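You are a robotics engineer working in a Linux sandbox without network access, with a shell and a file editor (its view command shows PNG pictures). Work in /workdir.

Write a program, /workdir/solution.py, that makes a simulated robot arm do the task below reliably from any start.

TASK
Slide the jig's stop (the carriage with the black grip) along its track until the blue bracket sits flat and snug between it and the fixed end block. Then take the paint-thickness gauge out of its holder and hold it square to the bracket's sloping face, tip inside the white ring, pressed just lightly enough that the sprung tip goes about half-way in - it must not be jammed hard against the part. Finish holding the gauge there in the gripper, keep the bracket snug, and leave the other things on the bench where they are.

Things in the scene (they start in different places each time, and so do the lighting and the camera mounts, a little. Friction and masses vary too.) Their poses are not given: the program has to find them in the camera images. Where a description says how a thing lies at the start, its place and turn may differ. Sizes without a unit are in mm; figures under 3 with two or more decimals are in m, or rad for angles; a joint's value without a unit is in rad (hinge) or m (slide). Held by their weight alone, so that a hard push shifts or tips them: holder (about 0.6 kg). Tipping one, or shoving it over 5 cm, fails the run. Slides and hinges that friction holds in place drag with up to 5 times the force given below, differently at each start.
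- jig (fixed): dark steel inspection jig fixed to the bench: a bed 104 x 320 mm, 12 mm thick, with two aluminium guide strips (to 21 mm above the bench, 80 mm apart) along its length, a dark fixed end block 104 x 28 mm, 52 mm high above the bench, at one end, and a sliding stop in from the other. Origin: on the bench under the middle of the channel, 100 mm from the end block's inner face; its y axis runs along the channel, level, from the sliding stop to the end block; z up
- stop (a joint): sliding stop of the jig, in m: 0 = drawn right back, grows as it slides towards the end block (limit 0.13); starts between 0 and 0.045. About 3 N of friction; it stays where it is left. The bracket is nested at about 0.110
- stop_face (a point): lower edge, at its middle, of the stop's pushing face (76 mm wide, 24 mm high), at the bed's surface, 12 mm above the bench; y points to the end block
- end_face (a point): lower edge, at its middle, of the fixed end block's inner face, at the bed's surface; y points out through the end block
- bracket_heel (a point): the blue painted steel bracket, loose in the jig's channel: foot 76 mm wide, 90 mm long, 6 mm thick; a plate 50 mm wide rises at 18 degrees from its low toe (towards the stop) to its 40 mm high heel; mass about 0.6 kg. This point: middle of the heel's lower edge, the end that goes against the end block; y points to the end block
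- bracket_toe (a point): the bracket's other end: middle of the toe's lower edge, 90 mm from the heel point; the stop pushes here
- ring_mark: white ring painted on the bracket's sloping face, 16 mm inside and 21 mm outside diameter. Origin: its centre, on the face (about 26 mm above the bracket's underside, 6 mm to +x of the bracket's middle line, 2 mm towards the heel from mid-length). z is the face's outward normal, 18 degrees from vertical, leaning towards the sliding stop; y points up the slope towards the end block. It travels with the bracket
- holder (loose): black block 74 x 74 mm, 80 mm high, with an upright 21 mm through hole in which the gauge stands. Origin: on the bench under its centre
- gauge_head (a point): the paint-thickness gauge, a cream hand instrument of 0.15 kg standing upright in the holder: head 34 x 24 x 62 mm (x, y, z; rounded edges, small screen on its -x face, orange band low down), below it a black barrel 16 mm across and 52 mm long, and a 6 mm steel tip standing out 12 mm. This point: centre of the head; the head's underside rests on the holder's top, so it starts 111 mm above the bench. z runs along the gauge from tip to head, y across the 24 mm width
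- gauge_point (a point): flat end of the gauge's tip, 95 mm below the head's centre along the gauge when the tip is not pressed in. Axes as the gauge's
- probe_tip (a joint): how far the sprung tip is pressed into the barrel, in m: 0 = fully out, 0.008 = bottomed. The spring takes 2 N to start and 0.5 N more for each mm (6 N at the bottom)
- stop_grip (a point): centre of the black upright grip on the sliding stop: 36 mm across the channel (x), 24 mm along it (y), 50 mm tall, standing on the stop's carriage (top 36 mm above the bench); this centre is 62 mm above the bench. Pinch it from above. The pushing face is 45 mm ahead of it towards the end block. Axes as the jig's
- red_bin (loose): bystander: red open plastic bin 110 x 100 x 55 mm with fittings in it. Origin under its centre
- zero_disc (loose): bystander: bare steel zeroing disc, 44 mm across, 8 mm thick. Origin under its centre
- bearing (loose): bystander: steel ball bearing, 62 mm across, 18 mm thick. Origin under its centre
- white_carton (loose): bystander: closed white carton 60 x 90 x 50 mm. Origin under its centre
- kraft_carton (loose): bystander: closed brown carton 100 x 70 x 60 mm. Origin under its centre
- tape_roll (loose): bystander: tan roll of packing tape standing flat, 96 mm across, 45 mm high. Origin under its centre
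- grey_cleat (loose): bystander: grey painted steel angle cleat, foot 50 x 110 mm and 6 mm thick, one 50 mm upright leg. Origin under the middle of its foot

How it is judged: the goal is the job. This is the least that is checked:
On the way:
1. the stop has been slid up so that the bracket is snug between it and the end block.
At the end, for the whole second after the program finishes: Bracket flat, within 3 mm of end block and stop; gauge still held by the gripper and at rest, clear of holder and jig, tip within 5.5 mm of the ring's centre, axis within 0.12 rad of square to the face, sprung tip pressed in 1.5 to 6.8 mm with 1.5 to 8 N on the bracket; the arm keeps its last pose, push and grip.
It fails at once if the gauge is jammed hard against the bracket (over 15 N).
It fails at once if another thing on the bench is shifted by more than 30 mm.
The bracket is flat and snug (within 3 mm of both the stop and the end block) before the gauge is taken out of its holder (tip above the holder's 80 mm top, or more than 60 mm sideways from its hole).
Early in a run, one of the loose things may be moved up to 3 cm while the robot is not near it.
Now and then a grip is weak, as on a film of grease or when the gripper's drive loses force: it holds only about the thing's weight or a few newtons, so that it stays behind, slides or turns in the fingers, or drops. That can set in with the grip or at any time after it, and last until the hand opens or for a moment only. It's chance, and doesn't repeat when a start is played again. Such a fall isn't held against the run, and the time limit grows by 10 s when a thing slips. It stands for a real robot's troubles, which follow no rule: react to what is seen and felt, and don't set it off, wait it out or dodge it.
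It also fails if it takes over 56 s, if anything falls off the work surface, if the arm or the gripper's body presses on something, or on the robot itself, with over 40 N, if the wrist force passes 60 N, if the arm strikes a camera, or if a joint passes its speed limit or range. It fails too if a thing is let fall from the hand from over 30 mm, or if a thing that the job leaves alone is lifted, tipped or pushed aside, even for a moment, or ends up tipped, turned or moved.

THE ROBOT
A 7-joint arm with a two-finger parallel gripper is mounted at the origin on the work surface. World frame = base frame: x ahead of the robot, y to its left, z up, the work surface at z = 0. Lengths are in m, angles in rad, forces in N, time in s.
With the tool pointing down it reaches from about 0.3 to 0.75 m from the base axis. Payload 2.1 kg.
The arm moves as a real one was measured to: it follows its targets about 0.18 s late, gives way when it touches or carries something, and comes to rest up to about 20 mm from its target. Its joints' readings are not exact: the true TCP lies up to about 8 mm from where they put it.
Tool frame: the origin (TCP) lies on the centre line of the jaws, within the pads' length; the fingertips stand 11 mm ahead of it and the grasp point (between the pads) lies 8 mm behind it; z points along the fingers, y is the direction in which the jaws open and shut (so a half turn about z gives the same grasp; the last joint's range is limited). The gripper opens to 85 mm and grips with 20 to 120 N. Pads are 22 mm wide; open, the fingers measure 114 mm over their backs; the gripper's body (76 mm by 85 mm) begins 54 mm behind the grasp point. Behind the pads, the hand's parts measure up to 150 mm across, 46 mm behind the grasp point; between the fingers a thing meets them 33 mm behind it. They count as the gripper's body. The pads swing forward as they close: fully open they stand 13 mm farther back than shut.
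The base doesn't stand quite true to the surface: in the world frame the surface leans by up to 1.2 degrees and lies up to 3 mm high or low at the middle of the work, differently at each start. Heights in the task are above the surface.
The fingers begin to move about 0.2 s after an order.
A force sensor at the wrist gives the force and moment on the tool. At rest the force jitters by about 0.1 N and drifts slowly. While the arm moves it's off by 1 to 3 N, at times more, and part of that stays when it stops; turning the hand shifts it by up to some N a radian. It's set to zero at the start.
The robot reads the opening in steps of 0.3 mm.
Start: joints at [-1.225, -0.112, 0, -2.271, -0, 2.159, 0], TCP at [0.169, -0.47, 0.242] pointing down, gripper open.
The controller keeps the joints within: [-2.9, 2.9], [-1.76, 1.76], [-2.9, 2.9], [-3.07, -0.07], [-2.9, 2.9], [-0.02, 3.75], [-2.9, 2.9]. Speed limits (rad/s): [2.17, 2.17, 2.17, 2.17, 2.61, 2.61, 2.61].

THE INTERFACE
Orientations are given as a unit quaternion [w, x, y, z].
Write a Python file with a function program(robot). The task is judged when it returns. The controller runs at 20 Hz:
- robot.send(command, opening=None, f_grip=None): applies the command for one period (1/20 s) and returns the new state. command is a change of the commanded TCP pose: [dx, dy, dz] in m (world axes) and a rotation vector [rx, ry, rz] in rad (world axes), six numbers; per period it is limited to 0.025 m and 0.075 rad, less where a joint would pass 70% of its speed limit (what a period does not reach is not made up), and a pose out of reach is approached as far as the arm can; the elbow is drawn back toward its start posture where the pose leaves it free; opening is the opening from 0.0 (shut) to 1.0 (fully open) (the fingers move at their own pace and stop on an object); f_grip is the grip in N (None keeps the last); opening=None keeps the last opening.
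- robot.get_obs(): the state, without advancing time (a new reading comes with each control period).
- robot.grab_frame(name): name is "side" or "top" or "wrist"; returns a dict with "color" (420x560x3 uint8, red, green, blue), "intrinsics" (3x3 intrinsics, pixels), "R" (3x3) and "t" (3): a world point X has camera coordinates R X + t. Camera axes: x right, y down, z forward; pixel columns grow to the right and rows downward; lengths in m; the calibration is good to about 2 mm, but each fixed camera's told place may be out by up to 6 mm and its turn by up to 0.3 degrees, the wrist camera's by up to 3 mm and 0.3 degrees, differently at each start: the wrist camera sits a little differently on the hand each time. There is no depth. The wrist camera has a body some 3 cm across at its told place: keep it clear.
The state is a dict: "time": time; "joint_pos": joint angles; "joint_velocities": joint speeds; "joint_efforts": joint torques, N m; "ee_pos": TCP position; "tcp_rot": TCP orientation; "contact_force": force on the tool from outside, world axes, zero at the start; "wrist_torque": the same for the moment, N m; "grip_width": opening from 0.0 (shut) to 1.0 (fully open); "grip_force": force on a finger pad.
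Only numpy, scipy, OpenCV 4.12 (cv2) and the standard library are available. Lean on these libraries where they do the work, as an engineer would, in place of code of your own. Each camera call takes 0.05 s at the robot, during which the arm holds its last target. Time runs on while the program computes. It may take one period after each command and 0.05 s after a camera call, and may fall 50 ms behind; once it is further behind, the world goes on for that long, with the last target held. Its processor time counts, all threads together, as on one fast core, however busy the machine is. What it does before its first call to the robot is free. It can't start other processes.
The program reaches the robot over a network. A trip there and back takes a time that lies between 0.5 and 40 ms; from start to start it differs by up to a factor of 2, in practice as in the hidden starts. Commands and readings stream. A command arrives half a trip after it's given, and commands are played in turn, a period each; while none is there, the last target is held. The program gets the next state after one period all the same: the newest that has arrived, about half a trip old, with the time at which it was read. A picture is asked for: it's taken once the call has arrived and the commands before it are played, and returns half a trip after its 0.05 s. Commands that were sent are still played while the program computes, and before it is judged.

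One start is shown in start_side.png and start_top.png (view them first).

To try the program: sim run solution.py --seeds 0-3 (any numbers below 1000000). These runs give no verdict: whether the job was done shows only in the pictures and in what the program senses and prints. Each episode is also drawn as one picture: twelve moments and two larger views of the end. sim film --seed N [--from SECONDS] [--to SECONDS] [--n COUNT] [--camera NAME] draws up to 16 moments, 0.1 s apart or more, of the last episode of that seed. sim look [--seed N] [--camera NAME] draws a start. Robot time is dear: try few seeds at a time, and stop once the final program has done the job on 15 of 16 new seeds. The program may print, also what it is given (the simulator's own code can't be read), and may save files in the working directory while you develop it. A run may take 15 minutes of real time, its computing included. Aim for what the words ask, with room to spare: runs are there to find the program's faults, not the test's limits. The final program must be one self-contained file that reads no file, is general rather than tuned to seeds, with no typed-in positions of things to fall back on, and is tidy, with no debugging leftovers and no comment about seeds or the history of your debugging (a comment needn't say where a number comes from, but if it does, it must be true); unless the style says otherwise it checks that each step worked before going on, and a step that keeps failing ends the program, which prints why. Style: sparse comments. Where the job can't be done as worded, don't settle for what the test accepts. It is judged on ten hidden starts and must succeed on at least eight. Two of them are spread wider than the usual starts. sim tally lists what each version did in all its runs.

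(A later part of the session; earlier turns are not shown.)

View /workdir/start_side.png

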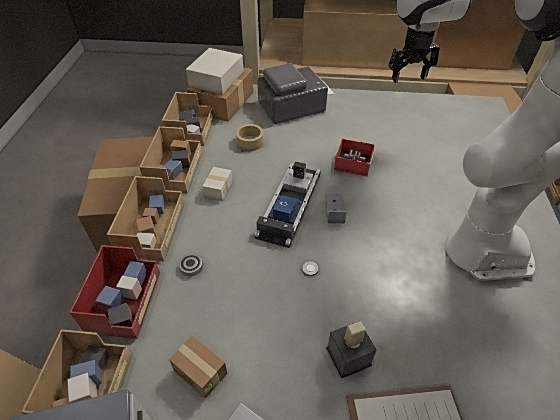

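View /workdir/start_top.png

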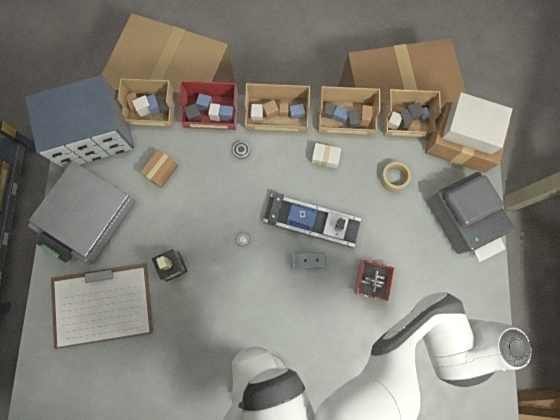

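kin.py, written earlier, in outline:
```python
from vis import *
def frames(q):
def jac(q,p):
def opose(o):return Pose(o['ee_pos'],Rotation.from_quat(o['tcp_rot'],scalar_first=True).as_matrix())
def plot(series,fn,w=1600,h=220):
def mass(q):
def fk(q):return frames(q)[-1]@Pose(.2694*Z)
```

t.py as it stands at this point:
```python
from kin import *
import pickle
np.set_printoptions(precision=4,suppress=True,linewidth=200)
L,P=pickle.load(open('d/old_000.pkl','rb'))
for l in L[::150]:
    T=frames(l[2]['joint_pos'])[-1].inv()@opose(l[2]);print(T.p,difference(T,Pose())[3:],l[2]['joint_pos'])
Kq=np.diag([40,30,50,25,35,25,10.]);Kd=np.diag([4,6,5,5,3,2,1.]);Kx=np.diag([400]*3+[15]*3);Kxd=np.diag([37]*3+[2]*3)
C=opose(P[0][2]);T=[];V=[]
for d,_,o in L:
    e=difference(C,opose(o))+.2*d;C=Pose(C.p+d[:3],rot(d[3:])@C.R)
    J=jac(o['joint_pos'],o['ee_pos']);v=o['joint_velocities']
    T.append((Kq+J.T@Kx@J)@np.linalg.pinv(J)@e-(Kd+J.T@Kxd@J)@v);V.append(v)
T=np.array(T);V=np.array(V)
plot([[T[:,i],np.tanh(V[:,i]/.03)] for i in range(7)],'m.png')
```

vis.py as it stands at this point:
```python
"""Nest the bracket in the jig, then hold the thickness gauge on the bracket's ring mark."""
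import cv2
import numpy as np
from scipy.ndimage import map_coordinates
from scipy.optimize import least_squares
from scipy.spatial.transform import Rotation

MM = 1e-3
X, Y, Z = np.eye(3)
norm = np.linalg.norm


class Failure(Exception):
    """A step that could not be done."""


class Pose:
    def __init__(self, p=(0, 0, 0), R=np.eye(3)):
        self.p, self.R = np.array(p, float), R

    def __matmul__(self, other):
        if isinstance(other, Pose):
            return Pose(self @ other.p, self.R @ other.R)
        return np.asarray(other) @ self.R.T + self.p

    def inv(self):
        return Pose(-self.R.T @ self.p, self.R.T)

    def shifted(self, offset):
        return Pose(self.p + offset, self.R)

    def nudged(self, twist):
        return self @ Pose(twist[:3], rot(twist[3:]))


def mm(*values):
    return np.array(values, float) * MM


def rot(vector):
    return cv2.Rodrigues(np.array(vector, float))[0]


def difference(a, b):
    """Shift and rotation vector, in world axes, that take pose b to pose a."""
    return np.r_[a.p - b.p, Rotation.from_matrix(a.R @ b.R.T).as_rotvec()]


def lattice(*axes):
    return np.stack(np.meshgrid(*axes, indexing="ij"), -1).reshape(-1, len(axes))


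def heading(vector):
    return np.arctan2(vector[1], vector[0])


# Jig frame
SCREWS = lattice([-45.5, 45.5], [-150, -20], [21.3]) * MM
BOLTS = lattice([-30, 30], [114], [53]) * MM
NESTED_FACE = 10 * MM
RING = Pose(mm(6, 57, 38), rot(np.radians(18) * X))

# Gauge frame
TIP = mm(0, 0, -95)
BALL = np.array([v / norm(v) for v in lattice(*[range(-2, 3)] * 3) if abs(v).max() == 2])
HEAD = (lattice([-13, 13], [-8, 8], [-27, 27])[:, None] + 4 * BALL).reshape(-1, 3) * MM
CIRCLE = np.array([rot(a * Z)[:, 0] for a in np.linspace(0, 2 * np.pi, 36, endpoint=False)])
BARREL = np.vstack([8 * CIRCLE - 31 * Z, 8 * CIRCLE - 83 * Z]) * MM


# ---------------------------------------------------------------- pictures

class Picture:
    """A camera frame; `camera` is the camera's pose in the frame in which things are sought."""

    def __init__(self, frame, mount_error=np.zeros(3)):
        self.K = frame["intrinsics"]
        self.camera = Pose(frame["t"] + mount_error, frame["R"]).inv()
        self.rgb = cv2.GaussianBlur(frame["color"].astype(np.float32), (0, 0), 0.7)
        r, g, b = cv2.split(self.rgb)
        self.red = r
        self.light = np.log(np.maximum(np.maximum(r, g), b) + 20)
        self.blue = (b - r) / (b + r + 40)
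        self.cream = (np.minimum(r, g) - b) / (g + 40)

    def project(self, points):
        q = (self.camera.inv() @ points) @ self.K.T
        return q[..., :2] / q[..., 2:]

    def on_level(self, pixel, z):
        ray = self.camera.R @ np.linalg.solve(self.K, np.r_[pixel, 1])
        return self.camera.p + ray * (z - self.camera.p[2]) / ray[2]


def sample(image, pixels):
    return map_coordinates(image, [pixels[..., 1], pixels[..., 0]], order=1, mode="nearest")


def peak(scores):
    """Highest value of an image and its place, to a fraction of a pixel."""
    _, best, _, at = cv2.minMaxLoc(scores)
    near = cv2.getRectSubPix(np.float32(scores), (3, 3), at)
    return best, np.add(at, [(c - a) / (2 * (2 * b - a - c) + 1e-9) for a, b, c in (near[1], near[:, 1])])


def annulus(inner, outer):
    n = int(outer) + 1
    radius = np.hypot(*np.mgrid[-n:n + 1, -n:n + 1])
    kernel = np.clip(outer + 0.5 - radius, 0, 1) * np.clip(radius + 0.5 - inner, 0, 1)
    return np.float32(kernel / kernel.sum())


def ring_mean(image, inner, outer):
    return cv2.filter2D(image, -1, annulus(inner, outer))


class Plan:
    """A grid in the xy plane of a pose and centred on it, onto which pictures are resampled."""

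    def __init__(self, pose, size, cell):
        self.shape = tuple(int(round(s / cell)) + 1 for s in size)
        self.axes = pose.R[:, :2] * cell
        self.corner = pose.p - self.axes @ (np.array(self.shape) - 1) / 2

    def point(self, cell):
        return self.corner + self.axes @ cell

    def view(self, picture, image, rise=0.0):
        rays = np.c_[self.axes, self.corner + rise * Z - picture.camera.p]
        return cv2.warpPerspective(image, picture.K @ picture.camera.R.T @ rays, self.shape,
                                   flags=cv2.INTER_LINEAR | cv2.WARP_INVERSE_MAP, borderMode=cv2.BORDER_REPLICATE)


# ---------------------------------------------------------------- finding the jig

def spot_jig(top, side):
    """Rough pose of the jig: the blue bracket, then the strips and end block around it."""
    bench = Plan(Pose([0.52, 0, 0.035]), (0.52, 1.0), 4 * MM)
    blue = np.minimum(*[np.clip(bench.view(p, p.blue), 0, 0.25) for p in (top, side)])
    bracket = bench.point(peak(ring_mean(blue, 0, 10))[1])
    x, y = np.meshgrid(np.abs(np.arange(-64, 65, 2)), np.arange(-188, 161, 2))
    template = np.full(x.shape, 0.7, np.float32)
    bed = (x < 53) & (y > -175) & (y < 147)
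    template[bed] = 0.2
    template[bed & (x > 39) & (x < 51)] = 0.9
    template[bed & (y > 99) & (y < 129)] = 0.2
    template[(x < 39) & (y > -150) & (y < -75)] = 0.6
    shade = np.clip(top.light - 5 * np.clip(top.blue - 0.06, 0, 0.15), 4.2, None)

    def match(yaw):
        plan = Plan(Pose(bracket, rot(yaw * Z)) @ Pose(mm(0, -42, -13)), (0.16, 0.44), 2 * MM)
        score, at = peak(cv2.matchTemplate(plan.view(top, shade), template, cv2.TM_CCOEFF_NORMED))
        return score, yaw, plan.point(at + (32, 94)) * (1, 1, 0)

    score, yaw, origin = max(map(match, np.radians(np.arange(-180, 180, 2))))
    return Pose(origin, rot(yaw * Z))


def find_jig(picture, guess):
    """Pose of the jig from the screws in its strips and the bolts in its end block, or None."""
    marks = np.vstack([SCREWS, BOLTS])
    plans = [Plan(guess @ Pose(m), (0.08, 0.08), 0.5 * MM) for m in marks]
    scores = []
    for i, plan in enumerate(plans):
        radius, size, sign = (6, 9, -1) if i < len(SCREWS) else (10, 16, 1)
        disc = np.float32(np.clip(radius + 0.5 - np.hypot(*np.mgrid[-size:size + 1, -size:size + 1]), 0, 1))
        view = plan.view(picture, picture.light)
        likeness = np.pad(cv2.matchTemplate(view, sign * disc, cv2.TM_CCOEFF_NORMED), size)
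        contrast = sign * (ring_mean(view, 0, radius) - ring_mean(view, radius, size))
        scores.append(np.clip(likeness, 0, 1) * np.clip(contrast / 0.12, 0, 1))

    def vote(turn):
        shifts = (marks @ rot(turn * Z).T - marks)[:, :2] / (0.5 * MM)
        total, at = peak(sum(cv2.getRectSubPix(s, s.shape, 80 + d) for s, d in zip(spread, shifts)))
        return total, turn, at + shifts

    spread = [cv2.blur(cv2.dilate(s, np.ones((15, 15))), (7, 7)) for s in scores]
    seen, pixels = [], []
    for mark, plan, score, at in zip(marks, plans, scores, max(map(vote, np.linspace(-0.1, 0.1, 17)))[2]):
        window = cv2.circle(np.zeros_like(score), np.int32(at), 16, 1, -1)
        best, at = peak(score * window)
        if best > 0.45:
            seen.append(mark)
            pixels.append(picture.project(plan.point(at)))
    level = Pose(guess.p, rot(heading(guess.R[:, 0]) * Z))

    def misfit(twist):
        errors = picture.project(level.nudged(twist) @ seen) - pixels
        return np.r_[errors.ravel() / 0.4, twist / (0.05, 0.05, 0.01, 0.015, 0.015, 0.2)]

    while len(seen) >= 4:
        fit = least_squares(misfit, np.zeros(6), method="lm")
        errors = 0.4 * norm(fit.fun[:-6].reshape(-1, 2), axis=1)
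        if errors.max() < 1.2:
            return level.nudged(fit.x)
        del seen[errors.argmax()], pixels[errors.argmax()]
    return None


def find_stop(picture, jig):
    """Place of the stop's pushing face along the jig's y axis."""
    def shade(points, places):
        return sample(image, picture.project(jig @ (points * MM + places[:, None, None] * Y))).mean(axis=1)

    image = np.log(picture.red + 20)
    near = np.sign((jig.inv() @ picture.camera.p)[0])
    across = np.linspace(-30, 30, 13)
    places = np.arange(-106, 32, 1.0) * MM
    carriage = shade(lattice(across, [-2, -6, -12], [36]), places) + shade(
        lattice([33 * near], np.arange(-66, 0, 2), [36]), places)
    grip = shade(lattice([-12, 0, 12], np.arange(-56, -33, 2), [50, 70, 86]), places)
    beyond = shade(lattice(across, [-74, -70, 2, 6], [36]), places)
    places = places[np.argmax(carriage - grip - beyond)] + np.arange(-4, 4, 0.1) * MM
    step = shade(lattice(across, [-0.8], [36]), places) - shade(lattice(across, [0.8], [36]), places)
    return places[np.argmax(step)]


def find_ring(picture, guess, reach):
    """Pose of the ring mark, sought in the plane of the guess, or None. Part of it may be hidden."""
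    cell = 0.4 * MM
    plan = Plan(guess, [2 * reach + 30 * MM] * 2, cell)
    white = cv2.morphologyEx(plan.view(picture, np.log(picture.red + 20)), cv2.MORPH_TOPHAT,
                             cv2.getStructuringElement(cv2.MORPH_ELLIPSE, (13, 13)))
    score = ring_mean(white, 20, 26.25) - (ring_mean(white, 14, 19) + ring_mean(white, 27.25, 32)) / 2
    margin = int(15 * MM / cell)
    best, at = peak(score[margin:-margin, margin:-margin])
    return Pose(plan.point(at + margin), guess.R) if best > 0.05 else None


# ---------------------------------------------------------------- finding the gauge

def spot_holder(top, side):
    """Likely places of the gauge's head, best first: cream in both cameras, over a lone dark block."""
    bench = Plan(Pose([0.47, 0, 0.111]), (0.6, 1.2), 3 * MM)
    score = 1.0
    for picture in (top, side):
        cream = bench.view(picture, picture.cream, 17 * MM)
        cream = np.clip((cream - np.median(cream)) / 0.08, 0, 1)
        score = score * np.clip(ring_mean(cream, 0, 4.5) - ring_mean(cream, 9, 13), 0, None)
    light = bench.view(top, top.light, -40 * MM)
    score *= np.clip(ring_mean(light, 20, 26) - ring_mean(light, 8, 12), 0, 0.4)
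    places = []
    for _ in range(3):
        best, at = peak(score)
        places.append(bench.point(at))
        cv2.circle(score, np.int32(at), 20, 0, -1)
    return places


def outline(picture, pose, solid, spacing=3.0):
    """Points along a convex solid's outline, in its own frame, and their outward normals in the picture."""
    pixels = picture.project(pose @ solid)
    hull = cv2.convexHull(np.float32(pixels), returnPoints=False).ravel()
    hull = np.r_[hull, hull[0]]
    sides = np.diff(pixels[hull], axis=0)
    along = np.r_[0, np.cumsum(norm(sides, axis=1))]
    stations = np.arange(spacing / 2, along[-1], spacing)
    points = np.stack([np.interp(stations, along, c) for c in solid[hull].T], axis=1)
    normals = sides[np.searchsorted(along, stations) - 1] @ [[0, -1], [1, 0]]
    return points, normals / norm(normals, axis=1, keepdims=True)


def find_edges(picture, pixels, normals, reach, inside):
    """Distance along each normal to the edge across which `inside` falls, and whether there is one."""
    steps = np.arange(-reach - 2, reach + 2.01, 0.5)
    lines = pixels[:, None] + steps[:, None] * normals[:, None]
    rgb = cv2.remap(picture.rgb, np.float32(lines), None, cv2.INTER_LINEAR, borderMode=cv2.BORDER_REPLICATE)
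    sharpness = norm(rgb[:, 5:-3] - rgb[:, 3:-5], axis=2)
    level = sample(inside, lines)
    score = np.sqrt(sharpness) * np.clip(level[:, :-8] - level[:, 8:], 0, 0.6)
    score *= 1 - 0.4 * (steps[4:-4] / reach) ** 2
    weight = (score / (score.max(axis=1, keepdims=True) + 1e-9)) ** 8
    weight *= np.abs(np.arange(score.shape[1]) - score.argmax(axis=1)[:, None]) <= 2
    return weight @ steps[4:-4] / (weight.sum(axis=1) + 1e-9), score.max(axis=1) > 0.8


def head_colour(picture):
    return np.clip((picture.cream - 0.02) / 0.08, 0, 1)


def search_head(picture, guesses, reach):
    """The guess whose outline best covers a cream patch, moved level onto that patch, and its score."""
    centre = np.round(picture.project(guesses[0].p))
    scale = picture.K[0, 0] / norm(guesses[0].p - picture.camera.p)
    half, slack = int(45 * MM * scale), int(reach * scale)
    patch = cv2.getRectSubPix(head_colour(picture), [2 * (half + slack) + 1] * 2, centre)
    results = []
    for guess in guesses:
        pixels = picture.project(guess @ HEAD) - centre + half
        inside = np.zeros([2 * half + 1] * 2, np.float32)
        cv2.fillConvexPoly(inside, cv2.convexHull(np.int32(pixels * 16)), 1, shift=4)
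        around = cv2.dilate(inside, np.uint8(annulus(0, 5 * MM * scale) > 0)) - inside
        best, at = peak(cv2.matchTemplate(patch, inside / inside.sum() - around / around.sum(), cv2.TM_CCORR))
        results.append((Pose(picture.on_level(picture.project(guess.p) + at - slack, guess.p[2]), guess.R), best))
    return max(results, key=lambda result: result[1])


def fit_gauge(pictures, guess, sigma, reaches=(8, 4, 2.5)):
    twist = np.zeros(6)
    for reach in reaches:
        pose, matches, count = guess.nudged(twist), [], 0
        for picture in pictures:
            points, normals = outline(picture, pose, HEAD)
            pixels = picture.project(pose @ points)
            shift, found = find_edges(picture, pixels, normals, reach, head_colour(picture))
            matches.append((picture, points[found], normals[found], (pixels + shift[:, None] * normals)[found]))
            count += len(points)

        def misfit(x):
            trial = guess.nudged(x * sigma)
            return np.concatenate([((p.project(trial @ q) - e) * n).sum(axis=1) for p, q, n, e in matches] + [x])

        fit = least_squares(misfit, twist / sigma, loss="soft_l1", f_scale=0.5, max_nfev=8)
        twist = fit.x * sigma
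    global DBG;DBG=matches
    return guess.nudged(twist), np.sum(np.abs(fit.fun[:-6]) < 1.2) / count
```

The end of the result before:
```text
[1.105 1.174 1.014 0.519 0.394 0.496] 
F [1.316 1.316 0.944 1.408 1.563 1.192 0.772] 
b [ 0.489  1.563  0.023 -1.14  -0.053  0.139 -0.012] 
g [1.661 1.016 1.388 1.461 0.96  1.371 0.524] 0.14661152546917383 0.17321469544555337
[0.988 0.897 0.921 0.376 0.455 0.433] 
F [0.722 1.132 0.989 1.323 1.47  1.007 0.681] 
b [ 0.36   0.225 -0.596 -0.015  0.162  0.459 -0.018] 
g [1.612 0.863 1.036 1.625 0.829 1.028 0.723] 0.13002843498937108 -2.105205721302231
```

```bash
cd /workdir; cat > arm.py <<'E'


# ---------------------------------------------------------------- the arm

DOWN = np.diag([1.0, -1.0, -1.0])
LINKS = [Pose(a * X, rot(quarters * np.pi / 2 * X)) @ Pose(d * Z) for a, d, quarters in
         [(0, 0.333, 0), (0, 0, -1), (0, 0.316, 1), (0.0825, 0, 1), (-0.0825, 0.384, -1), (0, 0, 1), (0.088, 0, 1)]]
JOINT_FRICTION = np.array([0.9, 1.2, 0.95, 1.35, 1.5, 1.1, 0.7])
JOINT_STIFFNESS = np.diag([65, 49, 82, 41, 57, 41, 16])
TOOL_STIFFNESS = np.diag([380, 380, 380, 18, 18, 18])
PR = dict(gain=.15, comp=.7, q0=.003, acc=2., lag=.4, vs=3.)


def jacobian(joints, point):
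    frame, columns = Pose(), []
    for link, angle in zip(LINKS, joints):
        frame = frame @ link @ Pose(R=rot(angle * Z))
        columns.append(np.r_[np.cross(frame.R[:, 2], point - frame.p), frame.R[:, 2]])
    return np.transpose(columns)


class Arm:
    """Follows goal poses, leaning against the joints' friction and trimming out the error that is left."""

    def __init__(self, robot):
        self.robot = robot
        self.read(robot.get_obs())
        self.goal = self.sent = self.due = self.pose
        self.pending = [self.pose] * 3
        self.trim, self.pace, self.lean = np.zeros(6), np.zeros(6), np.zeros(7)
        self.opening, self.grip = 1.0, 60.0

    def read(self, state):
        self.time, self.joints = state["time"], state["joint_pos"]
        self.pose = Pose(state["ee_pos"], Rotation.from_quat(state["tcp_rot"], scalar_first=True).as_matrix())

    def step(self, goal=None, gain=1.0):
        goal = goal or self.goal
        pace = difference(goal, self.goal)
        correction = PR['gain'] * gain * np.clip(difference(self.due, self.pose), -0.02, 0.02)
        correction /= 1 + norm(difference(goal, self.due)[:3]) / (PR['vs'] * 5 * MM)
        self.trim += correction
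        J = jacobian(self.joints, self.pose.p)
        self.lean = np.clip(self.lean + np.linalg.pinv(J) @ (pace + correction) / PR['q0'], -1, 1)
        offset = self.trim + PR['comp'] * J @ np.linalg.solve(JOINT_STIFFNESS + J.T @ TOOL_STIFFNESS @ J, JOINT_FRICTION * self.lean)
        offset[:3] += PR['acc'] * (pace - self.pace)[:3]
        change = difference(moved(goal, offset), self.sent)
        change /= max(1, norm(change[:3]) / 0.024, norm(change[3:]) / 0.07)
        self.goal, self.pace, self.sent = goal, pace, moved(self.sent, change)
        self.read(self.robot.send(change, self.opening, self.grip))
        self.pending.append(goal)
        self.due = moved(self.due, PR['lag'] * difference(self.pending.pop(0), self.due))

    def move(self, target, speed=0.4):
        start = self.goal
        d = difference(target, start)
        seconds = max(1.57 * norm(d[:3]) / speed, 1.57 * norm(d[3:]) / 1.1, np.sqrt(5 * norm(d[:3]) / 0.8))
        for u in np.linspace(0, np.pi, int(seconds * 20) + 3)[1:]:
            self.step(moved(start, d * (1 - np.cos(u)) / 2))


def moved(a, d):
    return Pose(a.p + d[:3], rot(d[3:]) @ a.R)
E
cat > tune.py <<'E'
from kin import *
import kin,sys
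exec(open('arm.py').read())
np.set_printoptions(precision=1,suppress=True,linewidth=200)
Kq=np.array([40,30,50,25,35,25,10.]);Kd=np.array([4,6,5,5,3,2,1.]);Q0=np.array([-1.225,-.112,0,-2.271,0,2.159,0])
SETS=[([1.316,1.316,.944,1.408,1.563,1.192,.772],[.489,1.563,.023,-1.14,-.053,.139,0],[1.661,1.016,1.388,1.461,.96,1.371,.524],12),
([.722,1.132,.989,1.323,1.47,1.007,.681],[.36,.225,-.596,0,.162,.459,0],[1.612,.863,1.036,1.625,.829,1.028,.723],10),
([.7,.9,.7,1.0,1.1,.8,.5],[0,-1,0,1,0,0,0],[1.612,1,1.2,1.5,.9,1.1,.6],12)]
class Sim:
    def __init__(s,k):s.F,s.b,s.g,n=map(np.array,SETS[k]);s.q=s.c=Q0;s.v=np.zeros(7);s.f=np.zeros(7);s.Q=[Q0]*int(n);s.t=0
    def get_obs(s):
        T=fk(s.q);return dict(time=s.t,joint_pos=s.q,ee_pos=T.p,tcp_rot=Rotation.from_matrix(T.R).as_quat(scalar_first=True))
    def send(s,d,*a):
        T=moved(fk(s.c),d);s.c=ik(T,s.c+.02*(Q0-s.c));s.t+=.05
        J=jac(s.q,fk(s.q).p);a=J[:3].T@J[:3];c=J[3:].T@J[3:];G=s.g;h=.0125
        K=G[0]*np.diag(Kq)+G[1]*400*a+G[2]*15*c;B=G[3]*np.diag(Kd)+G[4]*37*a+G[5]*2*c;M=mass(s.q)+G[6]*.1*np.eye(7);A=np.linalg.inv(M+h*B)
        for j in range(4):
            s.Q.append(s.c);v=A@(M@s.v+h*(K@(s.Q.pop(0)-s.q)+s.b+s.f))
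            for _ in range(3):
                for i in range(7):
                    f=min(max(s.f[i]-v[i]/A[i,i]/h,-s.F[i]),s.F[i]);v=v+A[:,i]*h*(f-s.f[i]);s.f[i]=f
            s.v=v;s.q=s.q+h*v
        return s.get_obs()
def ev(kw):
    PR.update(kw);E=[];S=[]
    for k in range(3):
        a=Arm(Sim(k));tip=.1*Z
        for p,y,t,v in [((.55,-.05,.2),.2,0,.4),((.56,-.13,.11),.2,0,.4),((.56,-.13,.06),.2,0,.15),((.5,.33,.21),0,0,.4),((.45,.32,.17),-.4,.3,.4),((.45,.32,.11),-.4,.3,.15),((.45,.32,.2),-.4,.3,.15),((.6,0,.2),-1.5,0,.4),((.6,.02,.15),-1.5,0,.15)]:
            T=Pose(p,rot(y*Z)@rot(-t*Y)@DOWN);a.move(T,v);e=[]
            for i in range(30):a.step();e.append(norm(a.pose@tip-T@tip)*1e3)
            E.append(e)
        for i in range(50):
            a.step(a.goal.shifted(mm(0,.15,-.47)));S.append(norm((a.pose@tip-a.due@tip)[:2])*1e3)
    return kw,np.mean(E,0)[[3,6,9,14,19,29]],np.max(E,0)[[6,14,29]],np.array([np.mean(S),np.max(S)])
if __name__=='__main__':
    from multiprocessing import Pool
    B=dict(PR,**eval(sys.argv[1]))
    for r in Pool(4).map(ev,[B]+[dict(B,**{k:v}) for k,vs in eval(sys.argv[2]).items() for v in vs]):print(*r)
E
export OMP_NUM_THREADS=1; time python3 tune.py "{}" "dict(comp=[0,.5,.9],gain=[.05,.08,.11],q0=[.001,.006,.012],acc=[0,1,3,4],lag=[.3,.5,.6],vs=[.3,1,10])"
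```

```text
{'gain': 0.15, 'comp': 0.7, 'q0': 0.003, 'acc': 2.0, 'lag': 0.4, 'vs': 3.0} [3.6 2.9 2.7 2.5 2.  1.6] [4.6 4.9 3.5] [0.9 2.8]
{'gain': 0.15, 'comp': 0, 'q0': 0.003, 'acc': 2.0, 'lag': 0.4, 'vs': 3.0} [5.5 4.  2.9 2.8 2.2 2.1] [7.  4.8 3.7] [0.7 1.6]
{'gain': 0.15, 'comp': 0.5, 'q0': 0.003, 'acc': 2.0, 'lag': 0.4, 'vs': 3.0} [3.9 3.  2.6 2.7 1.7 1.6] [5.  5.4 2.8] [0.7 2.1]
{'gain': 0.15, 'comp': 0.9, 'q0': 0.003, 'acc': 2.0, 'lag': 0.4, 'vs': 3.0} [3.2 3.  2.6 2.8 2.2 1.9] [4.8 5.1 4.1] [1.1 3.7]
{'gain': 0.05, 'comp': 0.7, 'q0': 0.003, 'acc': 2.0, 'lag': 0.4, 'vs': 3.0} [3.3 2.6 2.2 1.8 1.4 1.1] [5.4 3.7 1.7] [0.6 1.2]
{'gain': 0.08, 'comp': 0.7, 'q0': 0.003, 'acc': 2.0, 'lag': 0.4, 'vs': 3.0} [3.3 2.7 2.3 1.9 1.4 1.1] [5.4 4.3 1.9] [0.6 1.4]
{'gain': 0.11, 'comp': 0.7, 'q0': 0.003, 'acc': 2.0, 'lag': 0.4, 'vs': 3.0} [3.4 2.8 2.4 2.5 1.6 1.3] [4.8 5.  2.4] [0.6 1.2]
{'gain': 0.15, 'comp': 0.7, 'q0': 0.001, 'acc': 2.0, 'lag': 0.4, 'vs': 3.0} [3.6 2.9 2.7 2.4 2.2 2.4] [4.7 4.1 5.9] [1.5 4.8]
{'gain': 0.15, 'comp': 0.7, 'q0': 0.006, 'acc': 2.0, 'lag': 0.4, 'vs': 3.0} [3.5 2.9 2.7 2.7 1.9 2. ] [5.  4.7 3.6] [0.6 1.7]
{'gain': 0.15, 'comp': 0.7, 'q0': 0.012, 'acc': 2.0, 'lag': 0.4, 'vs': 3.0} [4.  3.1 3.  2.9 2.  2.2] [5.7 5.3 3.6] [0.8 1.8]
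{'gain': 0.15, 'comp': 0.7, 'q0': 0.003, 'acc': 0, 'lag': 0.4, 'vs': 3.0} [4.1 3.7 3.4 3.5 2.6 1.9] [6.2 6.3 4.6] [1.  2.7]
{'gain': 0.15, 'comp': 0.7, 'q0': 0.003, 'acc': 1, 'lag': 0.4, 'vs': 3.0} [3.6 3.2 3.1 3.  2.2 1.9] [4.9 5.5 4.9] [1.  2.7]
{'gain': 0.15, 'comp': 0.7, 'q0': 0.003, 'acc': 3, 'lag': 0.4, 'vs': 3.0} [4.  2.5 2.4 2.3 1.9 1.3] [4.3 4.7 3. ] [0.8 2. ]
{'gain': 0.15, 'comp': 0.7, 'q0': 0.003, 'acc': 4, 'lag': 0.4, 'vs': 3.0} [5.1 2.3 2.3 2.3 1.9 1.3] [3.9 4.6 2.2] [0.8 2.2]
{'gain': 0.15, 'comp': 0.7, 'q0': 0.003, 'acc': 2.0, 'lag': 0.3, 'vs': 3.0} [5.3 4.5 4.4 3.4 2.1 1.5] [10.4  5.2  4. ] [0.6 1.5]
{'gain': 0.15, 'comp': 0.7, 'q0': 0.003, 'acc': 2.0, 'lag': 0.5, 'vs': 3.0} [3.3 3.9 3.7 3.3 2.3 1.9] [5.1 6.  3.2] [0.9 3. ]
{'gain': 0.15, 'comp': 0.7, 'q0': 0.003, 'acc': 2.0, 'lag': 0.6, 'vs': 3.0} [4.1 5.5 4.9 4.  2.7 2.1] [7.7 6.7 4.7] [0.8 2.3]
{'gain': 0.15, 'comp': 0.7, 'q0': 0.003, 'acc': 2.0, 'lag': 0.4, 'vs': 0.3} [3.4 2.9 2.5 1.7 1.5 1.4] [6.5 3.8 2.9] [0.8 2.3]
{'gain': 0.15, 'comp': 0.7, 'q0': 0.003, 'acc': 2.0, 'lag': 0.4, 'vs': 1} [3.1 2.7 2.1 2.3 1.5 1.6] [4.6 4.6 3. ] [0.7 2.3]
{'gain': 0.15, 'comp': 0.7, 'q0': 0.003, 'acc': 2.0, 'lag': 0.4, 'vs': 10} [4.3 4.  3.8 3.  2.5 1.7] [6.6 5.6 3.7] [1.  2.7]

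real	0m36.826s
user	2m0.566s
sys	0m0.100s
```

```bash
cd /workdir; export OMP_NUM_THREADS=1; sed -i "s/(pace + correction)/(pace + PR['lg']*correction)/" arm.py; python3 tune.py "dict(gain=.07,lg=3,acc=3.5,vs=1.5,comp=.8,q0=.004)" "dict(comp=[.6,1.],gain=[.04,.1],lg=[1,2,5],q0=[.002,.008],acc=[2.5,4.5],lag=[.35,.45,.5],vs=[.5,5])"
```

```text
{'gain': 0.07, 'comp': 0.8, 'q0': 0.004, 'acc': 3.5, 'lag': 0.4, 'vs': 1.5, 'lg': 3} [3.9 2.3 2.  1.6 1.1 0.9] [4.9 3.5 1.6] [0.4 1.6]
{'gain': 0.07, 'comp': 0.6, 'q0': 0.004, 'acc': 3.5, 'lag': 0.4, 'vs': 1.5, 'lg': 3} [4.7 2.5 2.1 1.6 1.1 0.9] [5.2 3.4 1.6] [0.3 0.9]
{'gain': 0.07, 'comp': 1.0, 'q0': 0.004, 'acc': 3.5, 'lag': 0.4, 'vs': 1.5, 'lg': 3} [3.3 2.3 2.1 1.8 1.6 1.3] [4.1 4.2 3. ] [0.8 3.7]
{'gain': 0.04, 'comp': 0.8, 'q0': 0.004, 'acc': 3.5, 'lag': 0.4, 'vs': 1.5, 'lg': 3} [3.8 2.1 2.1 1.6 1.2 1. ] [4.9 3.3 2.2] [0.4 1.1]
{'gain': 0.1, 'comp': 0.8, 'q0': 0.004, 'acc': 3.5, 'lag': 0.4, 'vs': 1.5, 'lg': 3} [3.8 2.1 2.  1.6 1.4 1.2] [3.6 3.5 2.8] [0.5 1.3]
{'gain': 0.07, 'comp': 0.8, 'q0': 0.004, 'acc': 3.5, 'lag': 0.4, 'vs': 1.5, 'lg': 1} [3.9 2.4 2.2 1.6 1.4 1.1] [4.7 3.3 1.8] [0.6 1.1]
{'gain': 0.07, 'comp': 0.8, 'q0': 0.004, 'acc': 3.5, 'lag': 0.4, 'vs': 1.5, 'lg': 2} [3.9 2.3 2.1 1.6 1.1 1. ] [4.8 3.5 1.8] [0.4 1.8]
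{'gain': 0.07, 'comp': 0.8, 'q0': 0.004, 'acc': 3.5, 'lag': 0.4, 'vs': 1.5, 'lg': 5} [3.9 2.2 1.9 1.5 1.2 1. ] [4.6 3.3 2.4] [0.5 1.5]
{'gain': 0.07, 'comp': 0.8, 'q0': 0.002, 'acc': 3.5, 'lag': 0.4, 'vs': 1.5, 'lg': 3} [3.9 2.1 1.8 1.5 1.2 1.1] [4.3 3.4 2.8] [0.5 1.9]
{'gain': 0.07, 'comp': 0.8, 'q0': 0.008, 'acc': 3.5, 'lag': 0.4, 'vs': 1.5, 'lg': 3} [4.1 2.3 2.1 1.6 1.2 1.1] [4.7 3.3 2.1] [0.3 1.5]
{'gain': 0.07, 'comp': 0.8, 'q0': 0.004, 'acc': 2.5, 'lag': 0.4, 'vs': 1.5, 'lg': 3} [3.2 2.4 2.  1.7 1.2 0.9] [5.2 3.8 1.6] [0.4 1.1]
{'gain': 0.07, 'comp': 0.8, 'q0': 0.004, 'acc': 4.5, 'lag': 0.4, 'vs': 1.5, 'lg': 3} [4.9 2.1 2.  1.6 1.1 0.9] [4.3 3.3 1.7] [0.4 1.8]
{'gain': 0.07, 'comp': 0.8, 'q0': 0.004, 'acc': 3.5, 'lag': 0.35, 'vs': 1.5, 'lg': 3} [4.2 2.4 2.  1.6 1.1 0.8] [4.9 3.4 1.3] [0.3 0.9]
{'gain': 0.07, 'comp': 0.8, 'q0': 0.004, 'acc': 3.5, 'lag': 0.45, 'vs': 1.5, 'lg': 3} [3.7 2.3 2.2 1.7 1.3 1. ] [4.1 3.6 1.7] [0.5 1.9]
{'gain': 0.07, 'comp': 0.8, 'q0': 0.004, 'acc': 3.5, 'lag': 0.5, 'vs': 1.5, 'lg': 3} [3.4 2.4 2.4 1.9 1.5 1.1] [4.2 3.7 1.8] [0.5 1.9]
{'gain': 0.07, 'comp': 0.8, 'q0': 0.004, 'acc': 3.5, 'lag': 0.4, 'vs': 0.5, 'lg': 3} [3.8 2.3 2.2 1.6 1.1 0.9] [5.3 3.4 1.7] [0.4 1.8]
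{'gain': 0.07, 'comp': 0.8, 'q0': 0.004, 'acc': 3.5, 'lag': 0.4, 'vs': 5, 'lg': 3} [4.1 2.1 2.1 1.8 1.2 1. ] [3.4 3.7 2. ] [0.4 1.1]
```

```bash
cd /workdir; python3 - <<'E'
s=open('vis.py').read()
s=s[:s.index("def fit_gauge")]
s+='''def fit_outlines(picture, guess, sigma, parts, reaches=(8, 4, 2.5)):
    """Refine a pose against the outlines of its parts; also gives the share of each outline that fits.

    A part is a convex solid, an image that is high inside it, and the range of its z in which it shows.
    """
    x = np.zeros(6)
    for reach in reaches:
        pose, rows = guess.nudged(x * sigma), []
        for i, (solid, inside, (low, high)) in enumerate(parts):
            points, normals = outline(picture, pose, solid)
            shown = (points[:, 2] > low) & (points[:, 2] < high)
            points, normals = points[shown], normals[shown]
            pixels = picture.project(pose @ points)
            shift, found = find_edges(picture, pixels, normals, reach, inside)
            rows.append((points, normals, pixels + shift[:, None] * normals, found, np.full(len(points), i)))
        points, normals, edges, found, part = map(np.concatenate, zip(*rows))

        def misfit(x):
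            return np.r_[((picture.project(guess.nudged(x * sigma) @ points) - edges) * normals).sum(axis=1) * found, x]

        fit = least_squares(misfit, x, loss="cauchy", f_scale=reach / 4, max_nfev=8)
        x = fit.x
    good = found & (np.abs(fit.fun[:-6]) < 1.2)
    global DBG;DBG=edges[found]
    return guess.nudged(x * sigma), [good[part == i].mean() for i in range(len(parts))]
'''
open('vis.py','w').write(s)
E
cat > t.py <<'E'
from kin import *
import vis,pickle,time
np.set_printoptions(precision=2,suppress=True,linewidth=200)
PADS=[lattice([-11,11],[s*42.5,s*50],[-38,-2])*MM for s in(-1,1)]
def cal(f,o):
    p=Picture(f);T=opose(o)
    g,q=fit_outlines(p,T,np.r_[mm(4,4,3),[1e-3]*3],[(s,-2*p.light,(-.012,1)) for s in PADS],(13,6,3))
    return difference(T.inv()@g,Pose())[:3],q
A=[]
for s in range(16):
    o,F=pickle.load(open(f'd/start_{s:03d}.pkl','rb'));d,q=cal(F['wrist'],o);A.append(d);print(d*1e3,np.array(q))
print(np.mean(A,0)*1e3,np.std(A,0)*1e3)
r=[];r2=[]
for s in (0,1):
    L,P=pickle.load(open(f'd/old_00{s}.pkl','rb'));d,_=cal(*P[0][1:]);d-=np.mean(A,0)
    T=opose(P[8][2]);held=Pose([0,0,0],T.R.T@rot((heading(T.R[:,1])+np.pi/2)*Z))
    for k in (9,10):
        p=Picture(P[k][1]);p.camera=(opose(P[k][2]).inv()@p.camera).shifted(-d)
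        g,q=fit_outlines(p,held,np.r_[mm(9,2,9),.01,.003,.02],[(HEAD,head_colour(p),(-1,1))],(14,8,4,2.5))
        print(g.p*1e3,difference(g,held)[3:]*57,q)
        c=np.array([260,130]);im=cv2.resize(p.rgb[130:380,260:365],None,fx=4,fy=4,interpolation=cv2.INTER_CUBIC)
        for u in vis.DBG:cv2.circle(im,np.int32((u-c+.5)*4),2,(255,0,0),-1)
        for S in(HEAD,BARREL,3*MM*CIRCLE+TIP):
            for u in p.project(g@outline(p,g,S)[0]):cv2.circle(im,np.int32((u-c+.5)*4),1,(0,255,0),-1)
        r.append(im)
        v=Plan(g@Pose(mm(-17.3,0,0),np.array([Y,Z,X]).T),(.0419,.066),.0001).view(p,p.rgb)
        gr=v.mean(2);a=np.diff(gr[:,150:270].mean(1));b=np.diff(gr[420:500].mean(0))
        print('bezel z',(np.argmin(a[300:420])+300.5-330)/10,(np.argmax(a[500:620])+500.5-330)/10,'y',(np.argmin(b[100:150])+100-209)/10,(np.argmax(b[270:320])+270-209)/10)
        r2.append(v)
cv2.imwrite('m.png',np.vstack([np.hstack(r),np.hstack(r2)])[...,::-1].clip(0,255).astype(np.uint8))
E
python3 t.py
```

View /workdir/m.png

```text
[ 2.25 -0.39 -1.78] [0.78 0.8 ]
[ 1.84  2.58 -1.34] [0.76 0.8 ]
[ 2.85  0.13 -0.73] [0.76 0.8 ]
[ 0.31  0.51 -2.32] [0.76 0.83]
[0.07 0.56 1.54] [0.69 0.82]
[-1.64 -0.14  0.22] [0.76 0.85]
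[ 0.6  -0.31 -3.15] [0.74 0.83]
[ 0.42  1.4  -1.86] [0.78 0.89]
[ 1.35  1.56 -1.76] [0.76 0.8 ]
[ 0.69 -0.64 -1.72] [0.76 0.8 ]
[2.16 2.45 0.29] [0.76 0.85]
[ 2.99 -0.31 -0.11] [0.78 0.79]
[-0.33  0.73 -2.8 ] [0.76 0.8 ]
[ 0.72 -0.96 -2.33] [0.76 0.8 ]
[ 1.95 -0.16 -1.39] [0.76 0.8 ]
[ 0.18  3.22 -2.81] [0.76 0.78]
[ 1.03  0.64 -1.38] [1.21 1.22 1.26]
[-1.56 -0.73  8.57] [ 3.56 -5.84 -4.17] [np.float64(0.6714285714285714)]
bezel z 1.45 21.45 y -8.4 8.3
[-1.55 -2.26  1.24] [  6.68  -7.59 -11.87] [np.float64(0.6216216216216216)]
bezel z -2.95 17.05 y -7.3 9.0
[-10.14   0.85  -2.11] [ 0.44 -0.02 -1.38] [np.float64(0.9395973154362416)]
bezel z 4.65 25.65 y -8.0 8.3
[-10.05   1.24  -2.94] [-0.16  0.    0.05] [np.float64(0.8993288590604027)]
bezel z 4.35 25.05 y -8.3 8.0
```

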